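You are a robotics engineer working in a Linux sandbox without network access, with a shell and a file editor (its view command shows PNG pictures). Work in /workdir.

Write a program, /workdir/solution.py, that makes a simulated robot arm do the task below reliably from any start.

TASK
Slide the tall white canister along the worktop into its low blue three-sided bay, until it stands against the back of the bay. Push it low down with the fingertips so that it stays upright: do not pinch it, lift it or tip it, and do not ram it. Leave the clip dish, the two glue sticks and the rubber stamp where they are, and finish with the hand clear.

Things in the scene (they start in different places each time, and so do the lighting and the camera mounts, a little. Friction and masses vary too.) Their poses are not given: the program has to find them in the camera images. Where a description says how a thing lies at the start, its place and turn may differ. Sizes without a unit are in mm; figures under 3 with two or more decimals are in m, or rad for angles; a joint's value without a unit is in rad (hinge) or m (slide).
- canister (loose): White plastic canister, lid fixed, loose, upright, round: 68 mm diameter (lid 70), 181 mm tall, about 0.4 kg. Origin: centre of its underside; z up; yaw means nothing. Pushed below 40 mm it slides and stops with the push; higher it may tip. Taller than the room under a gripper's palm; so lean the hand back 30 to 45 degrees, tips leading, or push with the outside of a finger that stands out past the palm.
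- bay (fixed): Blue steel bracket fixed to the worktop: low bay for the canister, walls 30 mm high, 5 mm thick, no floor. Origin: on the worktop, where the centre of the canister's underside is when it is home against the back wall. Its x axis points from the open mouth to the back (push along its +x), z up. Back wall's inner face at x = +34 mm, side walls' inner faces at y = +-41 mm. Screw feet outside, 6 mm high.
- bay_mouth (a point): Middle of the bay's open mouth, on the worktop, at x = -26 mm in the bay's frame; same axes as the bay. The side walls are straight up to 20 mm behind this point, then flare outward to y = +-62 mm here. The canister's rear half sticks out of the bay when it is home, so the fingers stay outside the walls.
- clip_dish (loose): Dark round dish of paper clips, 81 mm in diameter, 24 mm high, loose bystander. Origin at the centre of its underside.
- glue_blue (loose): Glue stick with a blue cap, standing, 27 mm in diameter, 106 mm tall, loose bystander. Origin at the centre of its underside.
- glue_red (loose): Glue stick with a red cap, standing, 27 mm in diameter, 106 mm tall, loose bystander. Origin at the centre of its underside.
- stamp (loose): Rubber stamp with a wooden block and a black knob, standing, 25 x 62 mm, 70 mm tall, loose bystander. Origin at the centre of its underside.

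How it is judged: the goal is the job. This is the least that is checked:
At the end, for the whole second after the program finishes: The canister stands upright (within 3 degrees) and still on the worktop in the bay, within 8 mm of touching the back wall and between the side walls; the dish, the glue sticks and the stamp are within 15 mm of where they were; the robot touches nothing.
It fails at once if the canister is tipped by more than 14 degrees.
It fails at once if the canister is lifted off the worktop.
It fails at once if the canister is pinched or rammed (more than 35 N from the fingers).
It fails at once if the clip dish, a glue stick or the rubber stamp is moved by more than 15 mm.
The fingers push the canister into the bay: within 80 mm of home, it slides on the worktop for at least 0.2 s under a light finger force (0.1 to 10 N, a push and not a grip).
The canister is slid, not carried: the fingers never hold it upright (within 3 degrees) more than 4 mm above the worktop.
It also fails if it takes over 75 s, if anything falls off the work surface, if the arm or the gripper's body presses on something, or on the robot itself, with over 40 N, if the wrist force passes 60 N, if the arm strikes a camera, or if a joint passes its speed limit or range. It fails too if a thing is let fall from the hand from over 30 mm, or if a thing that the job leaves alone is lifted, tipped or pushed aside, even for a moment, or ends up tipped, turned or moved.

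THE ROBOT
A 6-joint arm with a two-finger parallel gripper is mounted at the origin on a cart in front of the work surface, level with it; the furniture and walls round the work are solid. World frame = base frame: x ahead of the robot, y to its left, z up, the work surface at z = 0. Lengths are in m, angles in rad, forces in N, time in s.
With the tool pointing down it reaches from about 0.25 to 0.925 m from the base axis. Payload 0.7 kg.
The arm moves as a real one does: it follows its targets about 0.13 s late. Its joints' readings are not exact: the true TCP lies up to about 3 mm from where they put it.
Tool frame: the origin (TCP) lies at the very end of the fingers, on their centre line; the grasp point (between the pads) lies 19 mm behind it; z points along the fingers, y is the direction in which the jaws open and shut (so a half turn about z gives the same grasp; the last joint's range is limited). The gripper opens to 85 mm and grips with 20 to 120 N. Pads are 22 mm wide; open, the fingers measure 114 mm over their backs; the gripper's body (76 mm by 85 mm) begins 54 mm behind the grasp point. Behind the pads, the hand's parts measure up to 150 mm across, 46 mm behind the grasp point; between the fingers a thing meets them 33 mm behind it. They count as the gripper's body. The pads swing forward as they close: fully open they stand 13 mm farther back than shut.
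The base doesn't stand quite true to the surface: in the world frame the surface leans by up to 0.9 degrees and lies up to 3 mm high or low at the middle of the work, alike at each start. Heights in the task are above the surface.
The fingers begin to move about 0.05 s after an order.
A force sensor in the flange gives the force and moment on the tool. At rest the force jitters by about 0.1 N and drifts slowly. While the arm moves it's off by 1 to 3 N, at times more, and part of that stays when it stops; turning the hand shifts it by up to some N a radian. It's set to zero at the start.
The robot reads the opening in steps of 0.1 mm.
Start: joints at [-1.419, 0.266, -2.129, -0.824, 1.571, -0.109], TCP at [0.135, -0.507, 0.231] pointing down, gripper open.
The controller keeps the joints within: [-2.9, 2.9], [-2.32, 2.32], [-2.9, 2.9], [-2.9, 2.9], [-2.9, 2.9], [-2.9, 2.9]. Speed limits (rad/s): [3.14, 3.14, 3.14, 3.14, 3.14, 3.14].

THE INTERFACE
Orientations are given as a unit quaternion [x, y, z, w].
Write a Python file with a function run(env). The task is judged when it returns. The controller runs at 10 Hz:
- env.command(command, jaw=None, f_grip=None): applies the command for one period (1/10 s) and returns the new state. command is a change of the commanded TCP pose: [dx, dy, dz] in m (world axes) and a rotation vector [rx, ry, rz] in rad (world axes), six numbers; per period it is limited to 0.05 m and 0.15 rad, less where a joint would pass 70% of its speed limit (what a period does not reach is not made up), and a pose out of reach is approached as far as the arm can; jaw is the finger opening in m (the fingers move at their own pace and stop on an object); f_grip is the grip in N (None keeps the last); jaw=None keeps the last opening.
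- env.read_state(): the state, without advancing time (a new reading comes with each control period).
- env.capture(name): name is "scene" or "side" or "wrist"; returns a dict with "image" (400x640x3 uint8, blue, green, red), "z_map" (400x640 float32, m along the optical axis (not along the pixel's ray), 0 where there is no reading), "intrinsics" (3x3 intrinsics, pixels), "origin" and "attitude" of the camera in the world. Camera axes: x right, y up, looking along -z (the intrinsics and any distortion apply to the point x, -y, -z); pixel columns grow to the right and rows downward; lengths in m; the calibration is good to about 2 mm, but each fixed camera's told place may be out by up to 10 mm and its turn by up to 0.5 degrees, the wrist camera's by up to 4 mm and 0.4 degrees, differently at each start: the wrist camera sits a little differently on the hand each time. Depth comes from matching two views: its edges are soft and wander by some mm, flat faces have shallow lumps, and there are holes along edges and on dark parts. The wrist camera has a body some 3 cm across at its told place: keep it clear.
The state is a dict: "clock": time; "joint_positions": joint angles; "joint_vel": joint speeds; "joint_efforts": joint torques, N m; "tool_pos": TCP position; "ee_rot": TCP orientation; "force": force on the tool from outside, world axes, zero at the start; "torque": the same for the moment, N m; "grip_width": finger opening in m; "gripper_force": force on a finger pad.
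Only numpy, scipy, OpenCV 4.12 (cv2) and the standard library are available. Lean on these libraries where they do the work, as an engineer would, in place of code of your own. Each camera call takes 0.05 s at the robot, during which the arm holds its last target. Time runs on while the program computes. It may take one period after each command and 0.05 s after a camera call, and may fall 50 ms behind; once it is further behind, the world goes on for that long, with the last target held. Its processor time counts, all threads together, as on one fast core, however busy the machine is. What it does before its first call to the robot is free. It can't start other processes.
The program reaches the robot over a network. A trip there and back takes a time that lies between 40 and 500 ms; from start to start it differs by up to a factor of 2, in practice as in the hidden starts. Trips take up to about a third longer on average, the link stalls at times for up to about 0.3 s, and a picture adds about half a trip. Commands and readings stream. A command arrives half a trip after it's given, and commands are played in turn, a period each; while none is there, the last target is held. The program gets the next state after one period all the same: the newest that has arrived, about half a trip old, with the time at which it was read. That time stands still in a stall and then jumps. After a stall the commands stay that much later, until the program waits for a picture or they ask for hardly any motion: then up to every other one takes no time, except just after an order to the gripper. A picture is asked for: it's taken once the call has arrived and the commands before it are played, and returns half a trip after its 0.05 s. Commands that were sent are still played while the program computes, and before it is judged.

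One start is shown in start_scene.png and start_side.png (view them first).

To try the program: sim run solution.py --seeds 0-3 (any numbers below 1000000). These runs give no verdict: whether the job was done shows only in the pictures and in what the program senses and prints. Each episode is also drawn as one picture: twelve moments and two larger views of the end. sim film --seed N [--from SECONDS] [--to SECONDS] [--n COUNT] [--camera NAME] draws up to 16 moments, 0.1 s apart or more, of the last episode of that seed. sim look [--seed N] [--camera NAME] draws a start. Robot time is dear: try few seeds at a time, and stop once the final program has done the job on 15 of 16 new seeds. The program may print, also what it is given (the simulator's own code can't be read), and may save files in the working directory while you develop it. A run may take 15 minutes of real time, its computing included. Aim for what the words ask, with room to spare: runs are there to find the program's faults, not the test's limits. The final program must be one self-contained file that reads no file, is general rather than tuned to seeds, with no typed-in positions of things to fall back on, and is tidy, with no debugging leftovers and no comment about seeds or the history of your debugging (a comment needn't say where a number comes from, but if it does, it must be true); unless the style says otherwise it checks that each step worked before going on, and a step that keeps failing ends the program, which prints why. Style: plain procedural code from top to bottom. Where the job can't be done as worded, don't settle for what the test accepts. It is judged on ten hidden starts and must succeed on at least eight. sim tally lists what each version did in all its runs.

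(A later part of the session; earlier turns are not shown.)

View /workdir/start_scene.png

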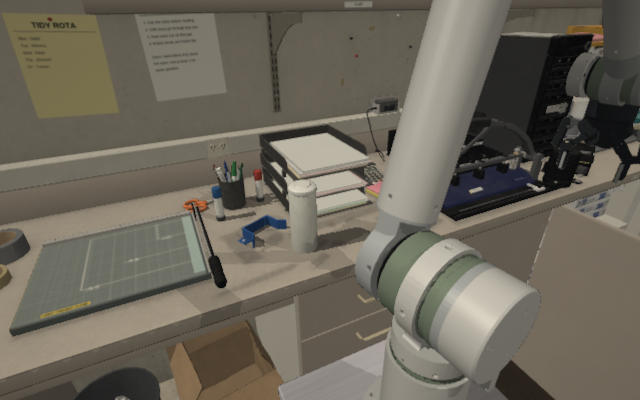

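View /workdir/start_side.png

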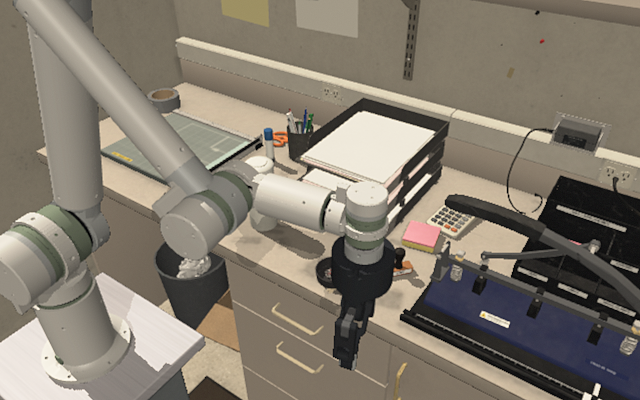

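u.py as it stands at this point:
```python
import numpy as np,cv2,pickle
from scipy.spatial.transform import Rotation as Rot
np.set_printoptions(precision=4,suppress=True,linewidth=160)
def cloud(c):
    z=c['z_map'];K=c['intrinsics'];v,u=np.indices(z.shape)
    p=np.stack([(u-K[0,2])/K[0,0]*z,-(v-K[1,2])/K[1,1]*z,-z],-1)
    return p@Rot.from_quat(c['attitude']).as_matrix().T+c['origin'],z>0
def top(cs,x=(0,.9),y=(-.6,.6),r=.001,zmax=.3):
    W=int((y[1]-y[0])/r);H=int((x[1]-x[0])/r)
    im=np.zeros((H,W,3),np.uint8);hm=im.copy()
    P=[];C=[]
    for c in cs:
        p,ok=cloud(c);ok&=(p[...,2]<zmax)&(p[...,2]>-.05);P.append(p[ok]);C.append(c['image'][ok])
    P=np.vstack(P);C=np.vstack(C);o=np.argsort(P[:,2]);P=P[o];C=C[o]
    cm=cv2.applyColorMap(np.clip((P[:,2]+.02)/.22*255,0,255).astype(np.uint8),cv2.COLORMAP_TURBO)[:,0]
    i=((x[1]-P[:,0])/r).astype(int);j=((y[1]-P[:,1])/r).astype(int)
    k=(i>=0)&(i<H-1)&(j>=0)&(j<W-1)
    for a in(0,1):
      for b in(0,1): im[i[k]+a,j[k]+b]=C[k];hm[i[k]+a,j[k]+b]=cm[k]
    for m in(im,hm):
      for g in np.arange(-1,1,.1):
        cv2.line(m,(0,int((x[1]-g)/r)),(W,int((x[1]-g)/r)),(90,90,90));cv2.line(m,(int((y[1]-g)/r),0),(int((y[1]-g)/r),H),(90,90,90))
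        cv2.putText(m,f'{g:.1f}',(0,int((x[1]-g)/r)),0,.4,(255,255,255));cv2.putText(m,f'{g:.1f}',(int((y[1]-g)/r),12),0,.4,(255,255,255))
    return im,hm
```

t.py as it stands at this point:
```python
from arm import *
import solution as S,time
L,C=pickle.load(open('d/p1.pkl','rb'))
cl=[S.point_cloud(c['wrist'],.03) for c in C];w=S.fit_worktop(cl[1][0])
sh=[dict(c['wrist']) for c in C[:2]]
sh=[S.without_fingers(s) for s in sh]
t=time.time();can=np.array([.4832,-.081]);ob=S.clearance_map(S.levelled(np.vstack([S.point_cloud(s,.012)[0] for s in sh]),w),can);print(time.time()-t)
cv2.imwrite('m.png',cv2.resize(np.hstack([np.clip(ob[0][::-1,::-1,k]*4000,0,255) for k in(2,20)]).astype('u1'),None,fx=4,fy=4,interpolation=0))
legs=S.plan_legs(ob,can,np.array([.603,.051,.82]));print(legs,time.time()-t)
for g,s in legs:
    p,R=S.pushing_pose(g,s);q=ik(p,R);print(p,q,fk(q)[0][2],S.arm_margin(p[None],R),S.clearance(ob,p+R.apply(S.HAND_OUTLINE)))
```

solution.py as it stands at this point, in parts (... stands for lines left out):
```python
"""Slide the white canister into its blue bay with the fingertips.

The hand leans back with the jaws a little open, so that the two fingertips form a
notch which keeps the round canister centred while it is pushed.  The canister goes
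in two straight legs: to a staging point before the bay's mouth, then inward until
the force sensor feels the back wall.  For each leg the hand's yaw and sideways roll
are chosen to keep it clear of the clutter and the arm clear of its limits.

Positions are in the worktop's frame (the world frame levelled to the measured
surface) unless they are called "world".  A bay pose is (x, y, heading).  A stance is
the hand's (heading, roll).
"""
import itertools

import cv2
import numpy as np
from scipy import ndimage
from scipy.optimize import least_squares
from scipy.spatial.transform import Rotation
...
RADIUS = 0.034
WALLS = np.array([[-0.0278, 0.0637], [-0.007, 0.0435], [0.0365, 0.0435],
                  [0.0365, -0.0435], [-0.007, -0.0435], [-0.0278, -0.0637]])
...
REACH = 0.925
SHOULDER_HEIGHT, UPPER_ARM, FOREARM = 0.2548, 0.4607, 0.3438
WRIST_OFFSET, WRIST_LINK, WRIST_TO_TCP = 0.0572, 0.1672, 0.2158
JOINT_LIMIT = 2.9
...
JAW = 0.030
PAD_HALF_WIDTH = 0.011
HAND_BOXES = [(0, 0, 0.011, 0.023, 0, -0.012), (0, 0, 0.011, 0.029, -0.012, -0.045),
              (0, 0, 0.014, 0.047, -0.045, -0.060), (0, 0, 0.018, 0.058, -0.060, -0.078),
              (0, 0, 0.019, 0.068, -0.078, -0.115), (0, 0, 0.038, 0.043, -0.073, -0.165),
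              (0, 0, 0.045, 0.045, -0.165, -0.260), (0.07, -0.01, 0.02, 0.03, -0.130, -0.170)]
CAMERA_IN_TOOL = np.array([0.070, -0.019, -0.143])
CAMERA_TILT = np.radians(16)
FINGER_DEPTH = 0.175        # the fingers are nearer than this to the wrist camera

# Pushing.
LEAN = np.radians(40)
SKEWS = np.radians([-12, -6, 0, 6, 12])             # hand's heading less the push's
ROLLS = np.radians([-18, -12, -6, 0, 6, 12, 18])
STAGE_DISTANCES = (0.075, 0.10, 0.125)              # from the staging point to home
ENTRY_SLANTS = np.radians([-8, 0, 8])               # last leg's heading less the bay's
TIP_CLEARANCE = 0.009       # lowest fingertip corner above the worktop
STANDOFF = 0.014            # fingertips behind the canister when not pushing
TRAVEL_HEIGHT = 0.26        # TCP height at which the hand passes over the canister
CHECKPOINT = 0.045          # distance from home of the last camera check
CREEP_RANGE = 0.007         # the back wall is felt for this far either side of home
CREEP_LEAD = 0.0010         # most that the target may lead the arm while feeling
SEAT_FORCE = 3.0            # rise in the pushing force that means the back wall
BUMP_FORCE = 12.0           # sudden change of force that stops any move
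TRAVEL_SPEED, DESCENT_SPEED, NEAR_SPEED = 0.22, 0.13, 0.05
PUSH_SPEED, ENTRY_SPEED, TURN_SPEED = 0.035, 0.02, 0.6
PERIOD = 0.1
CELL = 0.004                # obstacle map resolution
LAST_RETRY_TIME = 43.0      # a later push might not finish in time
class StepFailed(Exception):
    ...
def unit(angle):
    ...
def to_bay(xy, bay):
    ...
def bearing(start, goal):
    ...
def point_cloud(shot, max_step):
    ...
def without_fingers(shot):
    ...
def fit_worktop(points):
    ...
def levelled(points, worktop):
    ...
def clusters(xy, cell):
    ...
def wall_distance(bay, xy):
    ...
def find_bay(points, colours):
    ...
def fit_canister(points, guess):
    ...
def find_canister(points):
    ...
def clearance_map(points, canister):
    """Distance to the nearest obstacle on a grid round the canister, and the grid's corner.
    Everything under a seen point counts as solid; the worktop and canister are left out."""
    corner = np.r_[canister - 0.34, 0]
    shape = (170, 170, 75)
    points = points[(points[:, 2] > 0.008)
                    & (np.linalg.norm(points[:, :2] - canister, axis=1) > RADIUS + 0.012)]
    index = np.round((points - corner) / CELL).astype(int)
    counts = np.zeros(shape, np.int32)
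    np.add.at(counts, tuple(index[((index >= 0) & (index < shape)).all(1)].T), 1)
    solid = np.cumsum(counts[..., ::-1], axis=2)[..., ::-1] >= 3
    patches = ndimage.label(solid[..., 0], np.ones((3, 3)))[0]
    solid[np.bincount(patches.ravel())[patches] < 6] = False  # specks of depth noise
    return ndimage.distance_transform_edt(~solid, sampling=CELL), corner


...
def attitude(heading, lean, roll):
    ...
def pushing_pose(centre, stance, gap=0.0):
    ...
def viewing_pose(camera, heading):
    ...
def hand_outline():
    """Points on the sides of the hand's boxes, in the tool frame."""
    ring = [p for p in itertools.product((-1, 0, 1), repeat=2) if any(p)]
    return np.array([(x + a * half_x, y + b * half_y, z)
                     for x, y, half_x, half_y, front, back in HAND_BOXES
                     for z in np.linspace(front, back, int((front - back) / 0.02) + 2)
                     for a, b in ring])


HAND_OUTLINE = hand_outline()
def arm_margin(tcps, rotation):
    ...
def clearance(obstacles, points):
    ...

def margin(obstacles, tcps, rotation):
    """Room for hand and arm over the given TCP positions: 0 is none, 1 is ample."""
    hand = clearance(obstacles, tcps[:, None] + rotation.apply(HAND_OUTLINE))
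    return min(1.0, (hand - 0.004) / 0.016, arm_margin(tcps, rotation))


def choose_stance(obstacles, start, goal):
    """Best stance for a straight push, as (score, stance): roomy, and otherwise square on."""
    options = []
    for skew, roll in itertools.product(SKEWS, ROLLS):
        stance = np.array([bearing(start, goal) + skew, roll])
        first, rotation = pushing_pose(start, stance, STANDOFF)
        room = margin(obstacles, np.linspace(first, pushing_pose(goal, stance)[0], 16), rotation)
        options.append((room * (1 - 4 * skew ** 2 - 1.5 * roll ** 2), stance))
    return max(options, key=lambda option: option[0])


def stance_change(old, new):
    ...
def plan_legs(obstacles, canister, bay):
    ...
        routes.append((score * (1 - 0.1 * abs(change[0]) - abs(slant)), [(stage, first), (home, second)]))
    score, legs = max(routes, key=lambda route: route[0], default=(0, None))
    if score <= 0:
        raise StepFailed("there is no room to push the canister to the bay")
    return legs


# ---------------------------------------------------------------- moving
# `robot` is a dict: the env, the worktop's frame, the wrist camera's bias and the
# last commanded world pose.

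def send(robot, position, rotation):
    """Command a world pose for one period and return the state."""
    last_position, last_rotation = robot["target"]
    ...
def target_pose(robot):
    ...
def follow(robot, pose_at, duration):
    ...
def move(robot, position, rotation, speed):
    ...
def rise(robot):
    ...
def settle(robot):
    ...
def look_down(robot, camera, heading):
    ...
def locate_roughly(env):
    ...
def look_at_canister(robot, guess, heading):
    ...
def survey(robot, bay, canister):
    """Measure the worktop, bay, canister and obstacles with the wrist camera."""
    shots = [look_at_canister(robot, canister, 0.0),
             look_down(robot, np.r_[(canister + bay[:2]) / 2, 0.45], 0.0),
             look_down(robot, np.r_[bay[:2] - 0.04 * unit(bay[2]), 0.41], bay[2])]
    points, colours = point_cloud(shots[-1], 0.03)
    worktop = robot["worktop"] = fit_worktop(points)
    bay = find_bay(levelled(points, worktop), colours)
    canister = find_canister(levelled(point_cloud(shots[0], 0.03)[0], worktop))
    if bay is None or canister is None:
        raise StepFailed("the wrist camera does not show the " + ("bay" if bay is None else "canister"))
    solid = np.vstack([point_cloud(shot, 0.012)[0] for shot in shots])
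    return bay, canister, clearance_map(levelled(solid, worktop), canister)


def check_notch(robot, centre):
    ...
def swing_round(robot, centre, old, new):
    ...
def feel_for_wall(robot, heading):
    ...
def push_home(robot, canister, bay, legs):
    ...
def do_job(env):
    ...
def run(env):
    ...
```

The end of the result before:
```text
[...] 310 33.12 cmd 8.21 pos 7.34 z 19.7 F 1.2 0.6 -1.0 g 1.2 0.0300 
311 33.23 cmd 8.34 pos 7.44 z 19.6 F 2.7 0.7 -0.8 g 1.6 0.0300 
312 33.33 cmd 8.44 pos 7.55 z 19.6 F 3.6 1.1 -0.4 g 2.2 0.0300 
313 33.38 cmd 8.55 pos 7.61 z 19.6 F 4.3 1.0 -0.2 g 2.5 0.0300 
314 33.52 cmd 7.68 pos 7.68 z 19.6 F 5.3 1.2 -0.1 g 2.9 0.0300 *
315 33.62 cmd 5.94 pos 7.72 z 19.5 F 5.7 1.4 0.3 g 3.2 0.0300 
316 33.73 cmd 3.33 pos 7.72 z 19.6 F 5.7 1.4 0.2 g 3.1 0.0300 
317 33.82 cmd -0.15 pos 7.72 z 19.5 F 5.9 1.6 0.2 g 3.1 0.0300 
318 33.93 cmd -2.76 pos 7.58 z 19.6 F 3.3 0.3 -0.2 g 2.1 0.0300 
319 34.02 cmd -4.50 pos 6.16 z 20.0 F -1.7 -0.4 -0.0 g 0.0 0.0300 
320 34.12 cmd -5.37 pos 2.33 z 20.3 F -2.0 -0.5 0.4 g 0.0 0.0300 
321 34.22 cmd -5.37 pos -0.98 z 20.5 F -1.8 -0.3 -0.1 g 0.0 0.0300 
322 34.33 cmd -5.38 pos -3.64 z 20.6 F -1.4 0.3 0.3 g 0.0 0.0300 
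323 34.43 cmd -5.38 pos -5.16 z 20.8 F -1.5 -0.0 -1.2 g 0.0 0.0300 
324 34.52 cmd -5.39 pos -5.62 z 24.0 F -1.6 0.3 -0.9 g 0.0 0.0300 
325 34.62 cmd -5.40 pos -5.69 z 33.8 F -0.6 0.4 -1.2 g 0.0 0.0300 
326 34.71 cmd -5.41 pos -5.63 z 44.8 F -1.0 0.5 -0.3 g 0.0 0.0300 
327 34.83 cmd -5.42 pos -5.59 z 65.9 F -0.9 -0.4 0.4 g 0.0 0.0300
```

```bash
cd /workdir; python3 - <<'E'
from u import *
import solution as S
L,C,N=pickle.load(open('d/run_-0.183553.pkl','rb'))
for c,s in L[105:275:2]: print(f"{s['clock']:.1f}",s['tool_pos'],s['force'].round(1),round(s['gripper_force'],1),s['torque'].round(2))
cv2.imwrite('m.png',np.vstack([np.hstack([c[2]['image'] for c in C[i:i+2]]) for i in (1,3)]))
E
```

View /workdir/m.png

View /workdir/pics/part_9_107.png

```text
12.1 [ 0.4774 -0.2604  0.1713] [-5.1  6.8  1.6] 0.0 [-0.45  0.24 -0.03]
12.3 [ 0.4772 -0.2602  0.1487] [-3.   6.8  1. ] 0.0 [-0.43  0.24 -0.05]
12.5 [ 0.477 -0.26   0.123] [-3.3  5.5  1.7] 0.0 [-0.43  0.25 -0.05]
12.7 [ 0.4768 -0.2598  0.0983] [-2.6  6.5  1.3] 0.0 [-0.43  0.25 -0.05]
12.9 [ 0.4763 -0.2594  0.0775] [-4.2  6.1  1.4] 0.0 [-0.42  0.26 -0.03]
13.1 [ 0.4758 -0.2591  0.0669] [-3.7  6.   1.7] 0.0 [-0.44  0.25 -0.05]
13.3 [ 0.4759 -0.2593  0.0633] [-3.8  6.5  2. ] 0.0 [-0.44  0.23 -0.04]
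13.5 [ 0.4758 -0.2592  0.0574] [-4.3  6.2  2.1] 0.0 [-0.46  0.23 -0.05]
13.7 [ 0.4754 -0.2588  0.0477] [-3.4  6.1  1.3] 0.0 [-0.43  0.25 -0.01]
13.9 [ 0.4749 -0.2581  0.0374] [-3.8  6.   2.3] 0.0 [-0.44  0.23 -0.04]
14.1 [ 0.4744 -0.2574  0.0293] [-5.3  7.8  9. ] 3.0 [0.52 0.02 0.21]
14.3 [ 0.4745 -0.2572  0.0256] [-4.2  7.2  4.2] 1.1 [-0.06  0.11 -0.  ]
14.5 [ 0.475  -0.2581  0.0247] [-3.5  7.4  4. ] 1.0 [-0.1  0.1  0. ]
14.7 [ 0.4753 -0.2585  0.0248] [-3.6  7.2  4.2] 1.0 [-0.09  0.12  0.  ]
14.9 [ 0.4758 -0.2592  0.0253] [-3.9  7.6  3.5] 0.9 [-0.12  0.15  0.01]
15.1 [ 0.4765 -0.258   0.0253] [-3.4  6.6  1.9] 0.0 [-0.43  0.27 -0.04]
15.3 [ 0.4777 -0.249   0.0247] [-3.3  6.2  1.1] 0.0 [-0.4   0.26 -0.03]
15.5 [ 0.4794 -0.2413  0.0248] [-4.2  4.2  2.1] 1.1 [-0.7   0.35 -0.2 ]
15.7 [ 0.4811 -0.234   0.025 ] [-3.3  4.9  0.9] 0.6 [-0.61  0.29 -0.16]
15.9 [ 0.4825 -0.2273  0.025 ] [-3.8  5.2  1.4] 0.6 [-0.62  0.31 -0.11]
16.1 [ 0.4841 -0.2202  0.025 ] [-4.4  4.7  1.1] 0.6 [-0.59  0.34 -0.11]
16.3 [ 0.4855 -0.214   0.0251] [-4.3  4.5  1.1] 0.6 [-0.62  0.32 -0.12]
16.5 [ 0.4872 -0.2067  0.0251] [-3.2  5.4  1.1] 0.5 [-0.61  0.33 -0.12]
16.7 [ 0.4887 -0.1999  0.0251] [-4.2  5.5  0.7] 0.5 [-0.63  0.35 -0.12]
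16.9 [ 0.4903 -0.1931  0.0252] [-3.1  4.6  0.6] 0.5 [-0.63  0.35 -0.07]
17.1 [ 0.4918 -0.1864  0.0252] [-3.7  4.7  1.4] 0.5 [-0.65  0.36 -0.09]
17.3 [ 0.4934 -0.1796  0.0253] [-4.2  4.9  0.6] 0.5 [-0.64  0.36 -0.11]
17.5 [ 0.4949 -0.1728  0.0253] [-3.6  5.1  0.4] 0.5 [-0.65  0.37 -0.09]
17.7 [ 0.4965 -0.1661  0.0254] [-4.3  4.9  0.5] 0.5 [-0.66  0.38 -0.09]
17.9 [ 0.498  -0.1593  0.0254] [-3.9  4.8 -0.3] 0.5 [-0.65  0.38 -0.1 ]
18.1 [ 0.4995 -0.1528  0.0254] [-3.8  5.4 -0.5] 0.5 [-0.64  0.38 -0.12]
18.3 [ 0.5011 -0.1458  0.0255] [-4.1  5.9  0.2] 0.5 [-0.65  0.37 -0.12]
18.5 [ 0.5027 -0.1387  0.0255] [-3.5  5.1 -0.4] 0.5 [-0.63  0.39 -0.1 ]
18.7 [ 0.5041 -0.1325  0.0256] [-3.5  5.2  1.1] 0.5 [-0.69  0.37 -0.12]
18.9 [ 0.5057 -0.1255  0.0256] [-3.1  5.1  0.2] 0.5 [-0.66  0.37 -0.08]
19.1 [ 0.5073 -0.1187  0.0257] [-3.9  4.8  0.3] 0.5 [-0.65  0.39 -0.09]
19.3 [ 0.5088 -0.1121  0.0258] [-3.4  5.   1. ] 0.5 [-0.68  0.38 -0.09]
19.5 [ 0.5105 -0.105   0.0259] [-4.1  5.6  0.4] 0.5 [-0.68  0.38 -0.11]
19.7 [ 0.512  -0.0981  0.0259] [-4.1  5.1 -0.1] 0.6 [-0.65  0.37 -0.12]
19.9 [ 0.5133 -0.0922  0.0259] [-4.   4.7  1.3] 0.6 [-0.64  0.34 -0.09]
20.1 [ 0.5151 -0.0846  0.0259] [-4.3  5.   0.5] 0.6 [-0.64  0.35 -0.1 ]
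20.3 [ 0.5165 -0.0781  0.0259] [-4.   4.8  1.3] 0.6 [-0.63  0.35 -0.11]
20.5 [ 0.5181 -0.0713  0.026 ] [-4.4  5.5  0.5] 0.6 [-0.64  0.35 -0.11]
20.7 [ 0.5195 -0.0649  0.026 ] [-4.1  5.1  0.3] 0.6 [-0.62  0.34 -0.12]
20.9 [ 0.5204 -0.0607  0.026 ] [-4.   5.6  1.3] 0.6 [-0.61  0.34 -0.12]
21.1 [ 0.5208 -0.0593  0.026 ] [-4.4  4.8  0.7] 0.6 [-0.64  0.36 -0.11]
21.6 [ 0.5208 -0.0592  0.026 ] [-4.1  4.9  0.3] 0.5 [-0.66  0.38 -0.1 ]
21.8 [ 0.5208 -0.0592  0.026 ] [-4.   4.7  1.3] 0.6 [-0.65  0.37 -0.12]
22.0 [ 0.5196 -0.0597  0.0247] [-3.7  6.1  0.5] 0.0 [-0.42  0.25 -0.07]
22.2 [ 0.5183 -0.0634  0.0243] [-3.7  6.1  1.7] 0.0 [-0.45  0.25 -0.04]
22.4 [ 0.5184 -0.0654  0.0254] [-3.3  6.2  1.8] 0.0 [-0.42  0.25 -0.05]
22.6 [ 0.5178 -0.0658  0.0266] [-2.9  6.3  1.5] 0.0 [-0.42  0.26 -0.02]
22.8 [ 0.5166 -0.067   0.0277] [-2.9  6.3  1. ] 0.0 [-0.42  0.27 -0.08]
23.0 [ 0.5138 -0.0675  0.0266] [-3.   6.7  1.2] 0.0 [-0.37  0.28 -0.05]
23.2 [ 0.5116 -0.0666  0.026 ] [-2.   6.2  1.7] 0.0 [-0.38  0.28 -0.03]
23.4 [ 0.5094 -0.0654  0.0254] [-2.1  5.5  2. ] 0.0 [-0.37  0.29 -0.07]
23.6 [ 0.5074 -0.0642  0.0247] [-2.1  6.2  2.2] 0.0 [-0.37  0.29 -0.08]
23.8 [ 0.5053 -0.0627  0.0241] [-2.2  6.   2.2] 0.0 [-0.34  0.3  -0.11]
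24.0 [ 0.5033 -0.0612  0.0234] [-1.2  5.5  2.2] 0.0 [-0.35  0.3  -0.08]
24.2 [ 0.5015 -0.0597  0.0227] [-1.1  5.8  2.1] 0.0 [-0.34  0.33 -0.08]
24.4 [ 0.4997 -0.0579  0.022 ] [-0.7  5.8  2.2] 0.0 [-0.32  0.33 -0.1 ]
24.6 [ 0.4984 -0.0549  0.0204] [-1.5  6.   2.2] 0.0 [-0.32  0.34 -0.11]
24.8 [ 0.4979 -0.0529  0.0196] [-1.4  6.   2. ] 0.0 [-0.31  0.34 -0.1 ]
25.0 [ 0.4982 -0.0499  0.0194] [-1.9  5.3  2.4] 0.0 [-0.31  0.34 -0.13]
25.2 [ 0.5015 -0.0458  0.0193] [-2.7  5.2  2.2] 0.6 [-0.46  0.44 -0.18]
25.4 [ 0.506  -0.0411  0.0194] [-1.8  5.1  1.3] 0.6 [-0.49  0.46 -0.16]
25.6 [ 0.5102 -0.0359  0.0194] [-2.   4.9  1.2] 0.5 [-0.52  0.48 -0.19]
25.8 [ 0.5143 -0.0307  0.0195] [-1.9  5.1  1.2] 0.5 [-0.51  0.5  -0.13]
26.0 [ 0.518  -0.0256  0.0195] [-2.5  5.7  1.5] 0.5 [-0.51  0.52 -0.16]
26.2 [ 0.5206 -0.0223  0.0195] [-2.   5.3  1.1] 0.5 [-0.5   0.51 -0.13]
26.4 [ 0.5214 -0.0213  0.0195] [-2.4  5.4  0.9] 0.5 [-0.51  0.52 -0.15]
26.8 [ 0.5214 -0.0213  0.0196] [-2.4  5.1  1.2] 0.5 [-0.53  0.56 -0.11]
27.0 [ 0.522  -0.0207  0.0196] [-2.1  5.2  1.2] 0.5 [-0.52  0.53 -0.14]
27.2 [ 0.5236 -0.0191  0.0197] [-1.7  5.7  1.4] 0.5 [-0.54  0.55 -0.12]
27.4 [ 0.5262 -0.0164  0.0198] [-2.3  5.2  0.7] 0.5 [-0.52  0.54 -0.14]
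27.6 [ 0.529  -0.0134  0.0199] [-1.8  5.3  1.6] 0.6 [-0.48  0.51 -0.14]
27.8 [ 0.5313 -0.0108  0.0196] [-2.6  4.8  2.2] 0.8 [-0.39  0.41 -0.12]
28.0 [ 0.534  -0.0078  0.0195] [-2.7  4.9  3.3] 0.9 [-0.33  0.34 -0.14]
28.2 [ 0.5366 -0.0049  0.0192] [-2.6  4.8  4.2] 1.0 [-0.32  0.3  -0.12]
28.4 [ 0.5392 -0.002   0.019 ] [-2.7  4.1  5.2] 1.1 [-0.34  0.28 -0.15]
28.6 [0.5418 0.0009 0.0188] [-3.   4.   4.5] 1.1 [-0.32  0.29 -0.15]
28.8 [0.5444 0.0038 0.0187] [-3.1  4.6  4.9] 1.1 [-0.35  0.3  -0.16]
29.0 [0.5466 0.0062 0.0188] [-2.5  5.2  3.3] 0.9 [-0.38  0.37 -0.13]
29.2 [0.5478 0.0073 0.019 ] [-2.3  4.8  1.6] 0.7 [-0.47  0.49 -0.11]
29.4 [0.548  0.0075 0.0191] [-2.5  5.4  1.4] 0.6 [-0.5   0.55 -0.11]
```

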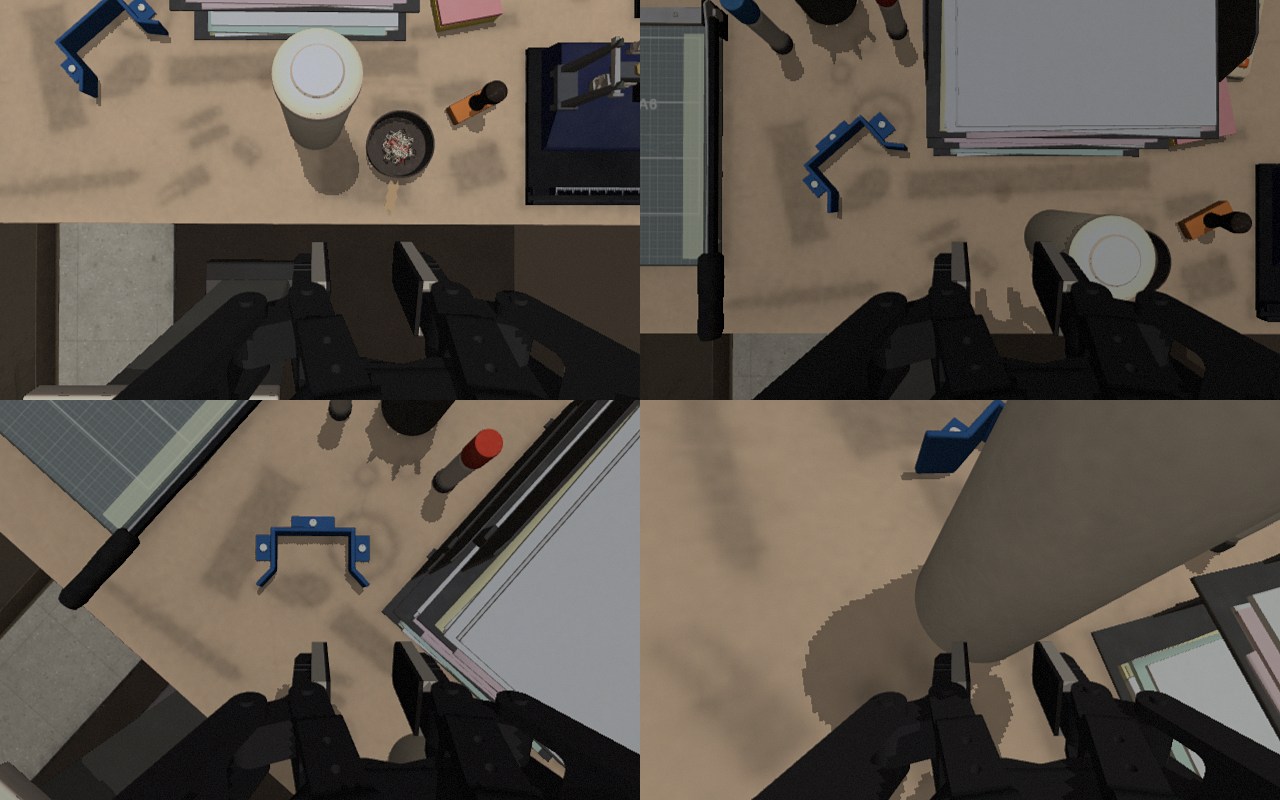

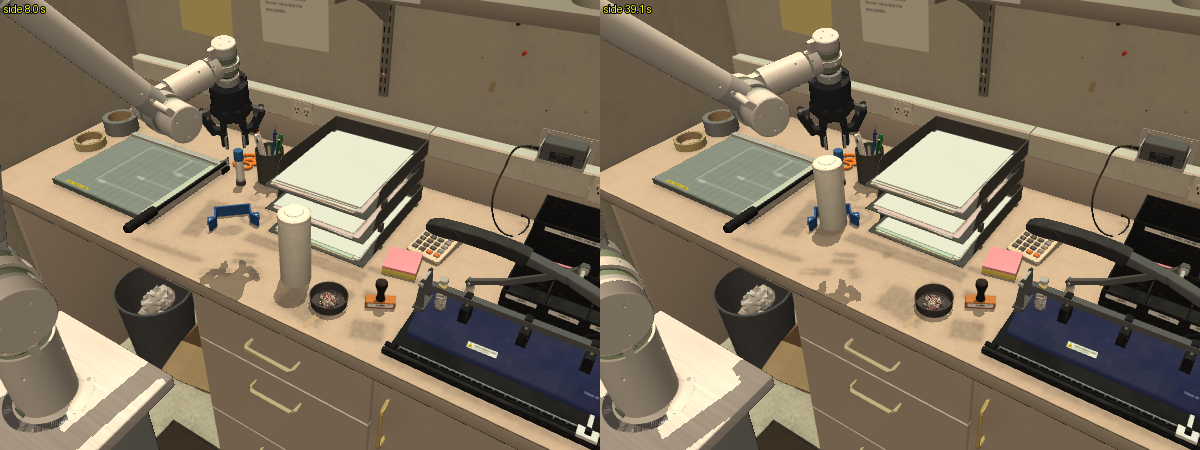

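```bash
cd /workdir; cat > by.py <<'E'
import cv2,glob,sys,numpy as np
ims=[]
for s in range(int(sys.argv[1]),int(sys.argv[2])+1):
    f=max(glob.glob(f'pics/part_*_{s}.png'),key=lambda f:int(f.split('_')[1]));im=cv2.imread(f);a,b=im[:,:600],im[:,600:]
    d=np.clip(cv2.absdiff(a,b).astype(int)*3+b//4,0,255).astype('u1')[120:350,180:450];d=cv2.resize(d,None,fx=1.4,fy=1.4);cv2.putText(d,str(s),(5,20),0,.7,(0,255,255));ims.append(d)
while len(ims)%4:ims.append(ims[0]*0)
cv2.imwrite('m2.png',np.vstack([np.hstack(ims[i:i+4]) for i in range(0,len(ims),4)]))
E
python3 by.py 100 115; python3 - <<'E'
from u import *
import solution as S
L,C,N=pickle.load(open('d/run_-0.183553.pkl','rb'))
sh=[S.without_fingers(c[2]) for c in C[1:4]];w=S.fit_worktop(S.point_cloud(sh[2],.03)[0])
rows=[]
for st in(.012,.03):
    p=S.levelled(S.point_cloud(sh[0],st)[0],w);p=p[(abs(p[:,0]-.48)<.07)&(abs(p[:,1]+.28)<.11)]
    im=np.zeros((560,880,3),np.uint8)
    for q in p[np.argsort(p[:,2])]:
        c=cv2.applyColorMap(np.uint8([[np.clip(q[2]/.03*255,0,255)]]),cv2.COLORMAP_TURBO)[0,0];cv2.circle(im,(int((-.17-q[1])*4000),int((.55-q[0])*4000)),2,c.tolist(),-1)
    P,R=S.pushing_pose(np.array([.4899,-.2071]),np.radians([72,18]),.014)
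    for q in P+R.apply(S.HAND_OUTLINE):
        if q[2]<.045:x=(int((-.17-q[1])*4000),int((.55-q[0])*4000));cv2.circle(im,x,3,(255,255,255),-1);cv2.putText(im,f'{q[2]*1000:.0f}',x,0,.45,(255,255,255))
    rows.append(im)
cv2.imwrite('m.png',np.vstack(rows))
E
```

View /workdir/m.png

View /workdir/m2.png

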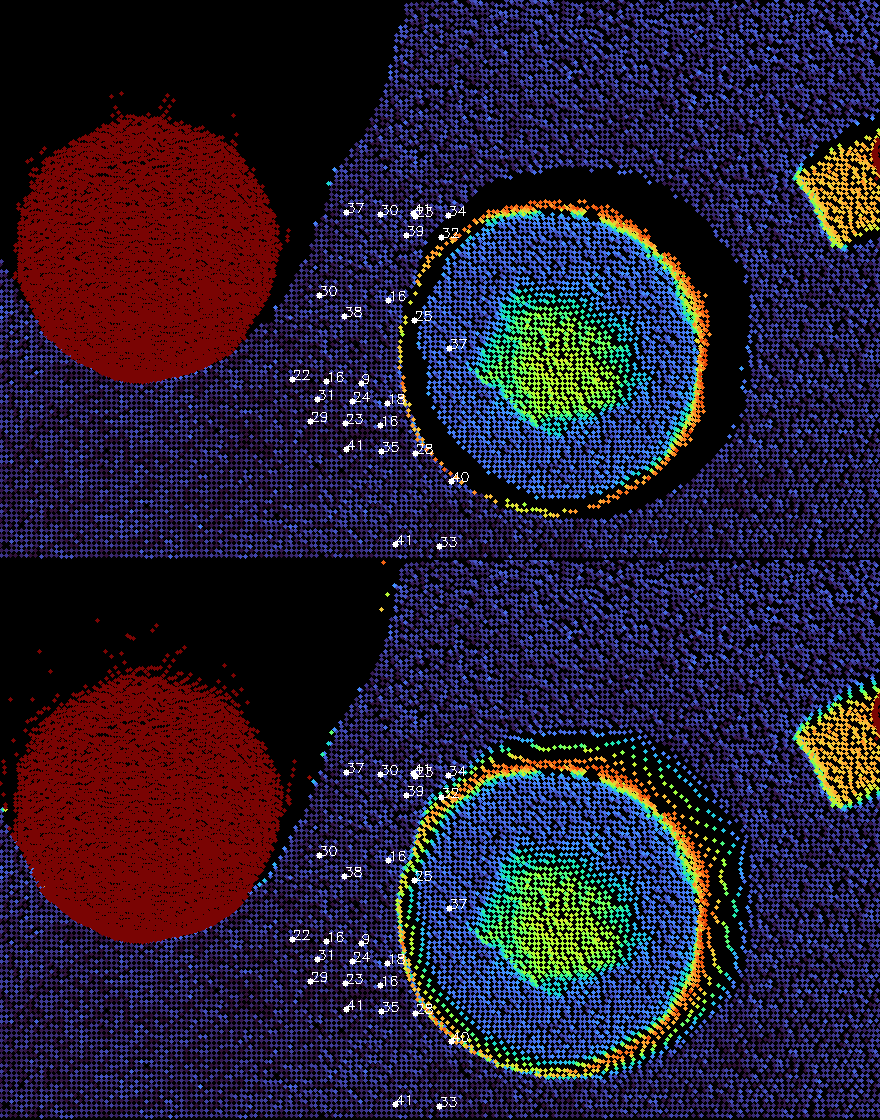

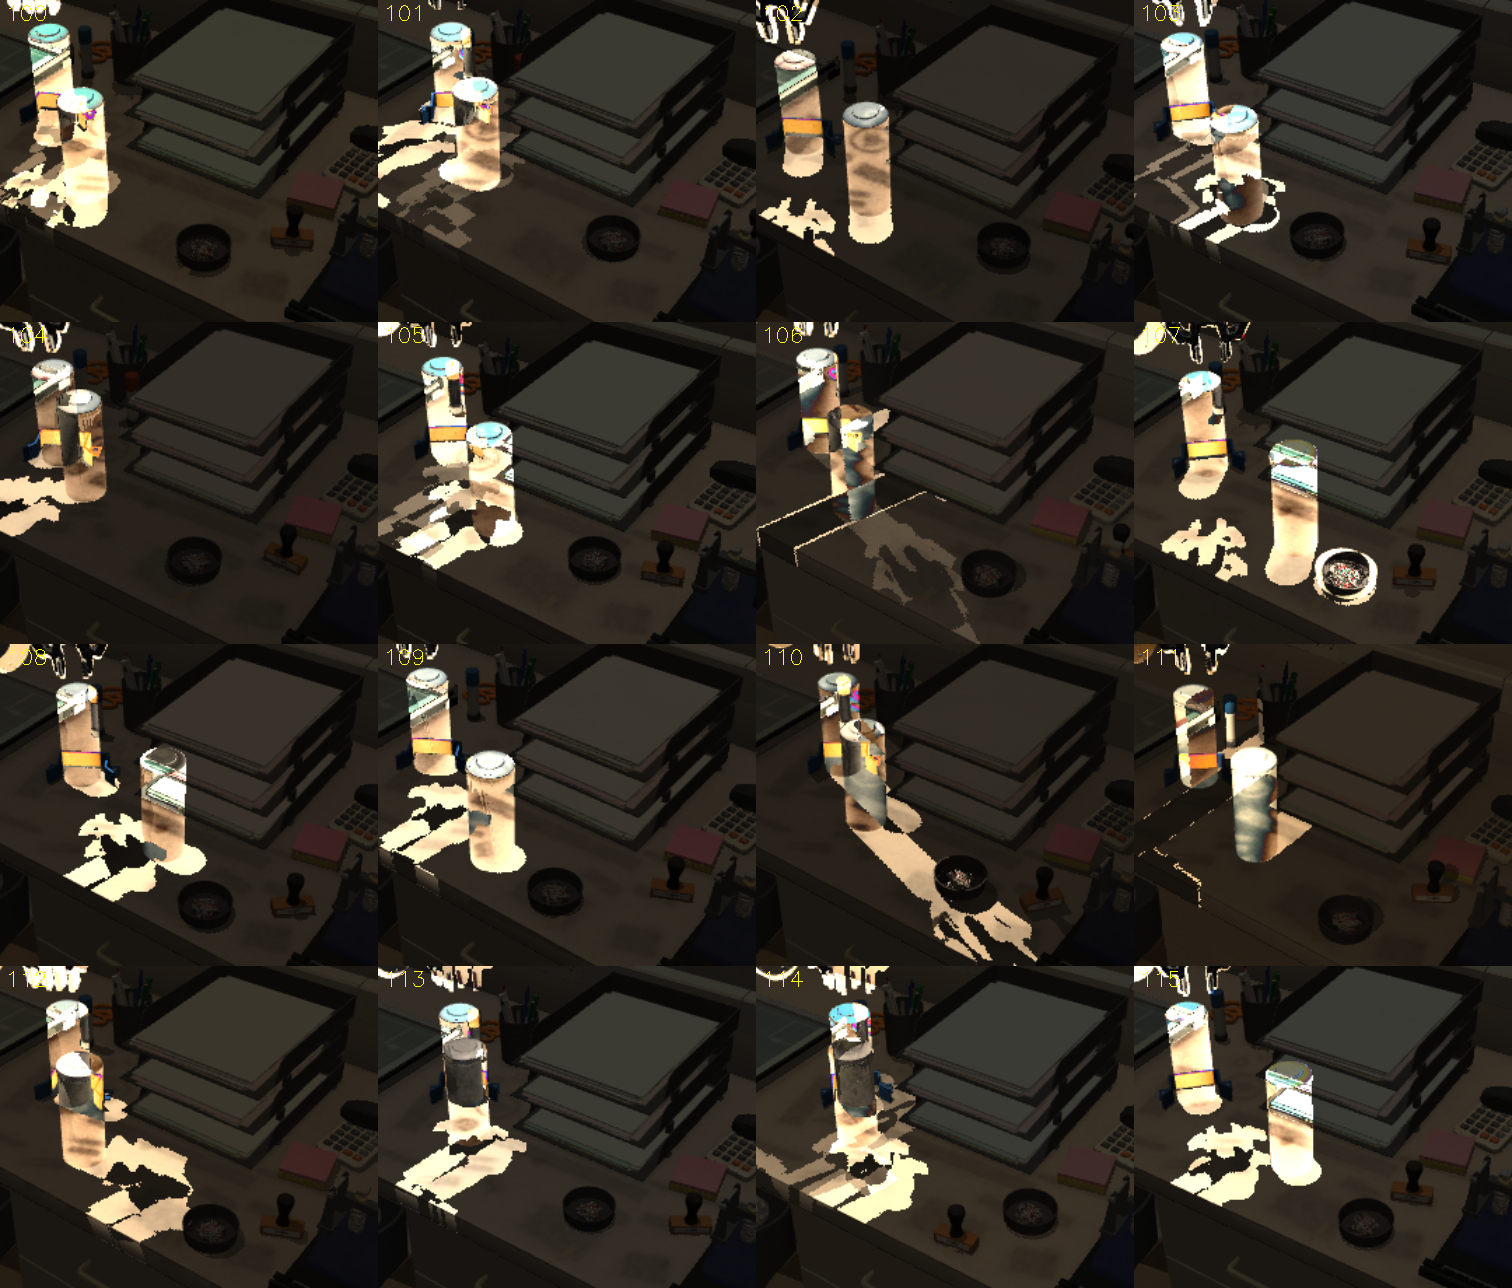

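```bash
cd /workdir; cp solution.py v1.py; python3 - <<'E'
s=open('solution.py').read()
a=s.index('def choose_stance');b=s.index('# ---------------------------------------------------------------- moving')
s=s[:a]+'''def choose_stance(obstacles, start, goal, gap):
    """Best stance for a straight push that begins `gap` behind the canister, as
    (score, stance): roomy, and otherwise square on."""
    best = (-np.inf, None)
    for skew, roll in sorted(itertools.product(SKEWS, ROLLS), key=lambda angles: -squareness(*angles)):
        if squareness(skew, roll) <= best[0]:
            break
        stance = np.array([bearing(start, goal) + skew, roll])
        first, rotation = pushing_pose(start, stance, gap)
        room = margin(obstacles, np.linspace(first, pushing_pose(goal, stance)[0], 16), rotation)
        if room * squareness(skew, roll) > best[0]:
            best = (room * squareness(skew, roll), stance)
    return best


def stance_change(old, new):
    return np.array([bearing((0, 0), unit(new[0] - old[0])), new[1] - old[1]])


def add_leg(obstacles, route, goal):
    """Extend a route, which is (score, legs), by a swing round the canister and a push."""
    score, legs = route
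    start, old = legs[-1]
    push_score, new = choose_stance(obstacles, start, goal, STANDOFF / 2)
    change = stance_change(old, new)
    swing = [pushing_pose(start, old + f * change, STANDOFF / 2) for f in (0.25, 0.5, 0.75)]
    score = min(score, push_score, *[margin(obstacles, tcp[None], rotation) for tcp, rotation in swing])
    return score * (1 - 0.1 * abs(change[0])), legs + [(goal, new)]


def first_leg(obstacles, start, goal):
    """A route of one push."""
    score, stance = choose_stance(obstacles, start, goal, STANDOFF)
    return score, [(goal, stance)]


def track_is_free(obstacles, start, goal):
    """Whether the canister itself has room between two places."""
    return clearance(obstacles, np.linspace(np.r_[start, 0.01], np.r_[goal, 0.01], 30)) > RADIUS + 0.008


def best_way_in(obstacles, start, bay, opening, best):
    """The better of `best` and the routes from `start` by a staging point to home.
    `opening` is the route that led to `start`, if any."""
    for distance, slant in itertools.product(STAGE_DISTANCES, ENTRY_SLANTS):
        stage = bay[:2] - distance * unit(bay[2] + slant)
        if to_bay(start, bay)[0] > -distance - 0.01 or not track_is_free(obstacles, start, stage):
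            continue
        route = add_leg(obstacles, opening, stage) if opening else first_leg(obstacles, start, stage)
        if route[0] > best[0]:
            score, legs = add_leg(obstacles, route, bay[:2])
            if score * (1 - abs(slant)) > best[0]:
                best = (score * (1 - abs(slant)), legs)
    return best


def plan_legs(obstacles, canister, bay):
    """The pushes that take the canister home, as a list of (goal, stance)."""
    along, across = to_bay(canister, bay)
    best = (0.0, None)
    if along > -0.10 and abs(across) < 0.007 - 0.14 * along:  # lined up with the mouth already
        best = first_leg(obstacles, bay[:2] + min(along, -CHECKPOINT) * unit(bay[2]), bay[:2])
    best = best_way_in(obstacles, canister, bay, None, best)
    if best[0] < CRAMPED:
        asides = [canister + distance * unit(bearing(canister, bay) + angle)
                  for distance, angle in itertools.product(ASIDE_DISTANCES, ASIDE_ANGLES)]
        openings = [first_leg(obstacles, canister, aside) for aside in asides
                    if aside[0] > canister[0] - 0.025  # hardly nearer to the worktop's edge
                    and track_is_free(obstacles, canister, aside)]
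        for score, legs in sorted(openings, key=lambda route: -route[0])[:8]:
            if score > best[0]:
                best = best_way_in(obstacles, legs[0][0], bay, (score, legs), best)
    if best[0] <= 0:
        raise StepFailed("there is no room to push the canister to the bay")
    return best[1]


'''+s[b:]
s=s.replace('''def choose_stance''','''def squareness(skew, roll):
    """1 for a hand square to the push, less the more it is turned."""
    return 1 - 4 * skew ** 2 - 1.5 * roll ** 2


def choose_stance''')
s=s.replace('''TIP_CLEARANCE =''','''CRAMPED = 0.55              # a route scoring less may gain from a first push aside
ASIDE_DISTANCES = (0.025, 0.045)
ASIDE_ANGLES = np.radians([-65, -50, -35, -20, 20, 35, 50, 65])
TIP_CLEARANCE =''',1)
s=s.replace('''int((front - back) / 0.02) + 2)''','''int((front - back) / (0.007 - front / 6)) + 2)''')
s=s.replace('''    """Points on the sides of the hand's boxes, in the tool frame."""
    ring = [p for p in itertools.product((-1, 0, 1), repeat=2) if any(p)]''','''    """Points on the sides of the hand's boxes in the tool frame, densest at the tips."""
    ring = [(a, b) for a, b in itertools.product((-1, 0, 1), (-1, -0.6, 0, 0.6, 1)) if a or abs(b) == 1]''')
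s=s.replace('axis=2)[..., ::-1] >= 3','axis=2)[..., ::-1] >= 2')
s=s.replace('''    points, colours = point_cloud(shots[-1], 0.03)
''','''    clouds = [point_cloud(shot, 0.03) for shot in shots]
    points, colours = clouds[-1]
''').replace('levelled(point_cloud(shots[0], 0.03)[0], worktop)','levelled(clouds[0][0], worktop)').replace('np.vstack([point_cloud(shot, 0.012)[0] for shot in shots])','np.vstack([cloud[0] for cloud in clouds])')
s=s.replace('''are chosen to keep it clear of the clutter and the arm clear of its limits.
''','''are chosen to keep it clear of the clutter and the arm clear of its limits.  Where that
leaves too little room, a short push aside comes first.
''')
open('solution.py','w').write(s)
E
cat > t.py <<'E'
from u import *
import solution as S,glob,time
ims=[]
for f in sorted(glob.glob('d/run_*')):
    L,C,N=pickle.load(open(f,'rb'))
    n=[c for c in C if c[0]=='wrist' and c[1]<=[x for x in N if x[0]=='survey'][0][2]]
    if len(n)<3: continue
    bay,can,_=[x for x in N if x[0]=='survey'][0][3]
    cl=[S.point_cloud(S.without_fingers(c[2]),.03)[0] for c in n];w=S.fit_worktop(cl[2])
    ob=S.clearance_map(S.levelled(np.vstack(cl),w),can);t=time.time()
    ims.append(cv2.resize(np.hstack([np.clip(ob[0][::-1,::-1,k]*8000,0,255)[20:110] for k in(5,20)]).astype('u1'),None,fx=3,fy=3,interpolation=0))
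    legs=S.plan_legs(ob,can,bay);print(f,round(time.time()-t,1));st=can;gap=.014
    for g,s in legs:
        p,R=S.pushing_pose(st,s,gap);T=np.linspace(p,S.pushing_pose(g,s)[0],40)
        print('   ',g,np.degrees([S.bearing(st,g),*s]).round(),round(1000*S.clearance(ob,T[:,None]+R.apply(S.HAND_OUTLINE))),round(S.arm_margin(T,R),2));st=g;gap=.007
cv2.imwrite('m.png',np.vstack(ims));print(len(S.HAND_OUTLINE))
E
python3 t.py
```

View /workdir/m.png

```text
d/run_-0.183431.pkl 3.3
    [ 0.484  -0.0018] [39. 45. -6.] 104 1.15
    [0.565  0.0144] [ 11.  23. -18.] 55 0.59
    [0.6349 0.0416] [ 21.  15. -12.] 11 0.61
d/run_-0.183553.pkl 3.9
    [ 0.5104 -0.1928] [35. 23. 12.] 16 0.77
    [ 0.5235 -0.0134] [86. 74.  6.] 18 3.37
    [0.5796 0.0362] [41. 41.  0.] 24 1.38
d/run_-0.191892.pkl 0.1
    [0.573  0.0532] [42. 42. -6.] 27 1.04
    [0.6283 0.1039] [43. 43.  0.] 27 1.08
d/run_-0.199207.pkl 0.4
    [0.54   0.0113] [45. 45.  0.] 51 1.18
    [0.609  0.0407] [ 23.  23. -12.] 18 0.88
d/run_-0.201028.pkl 0.2
    [0.5321 0.0046] [53. 53.  0.] 46 2.05
    [0.5978 0.0409] [ 29.  29. -12.] 19 1.33
360
```

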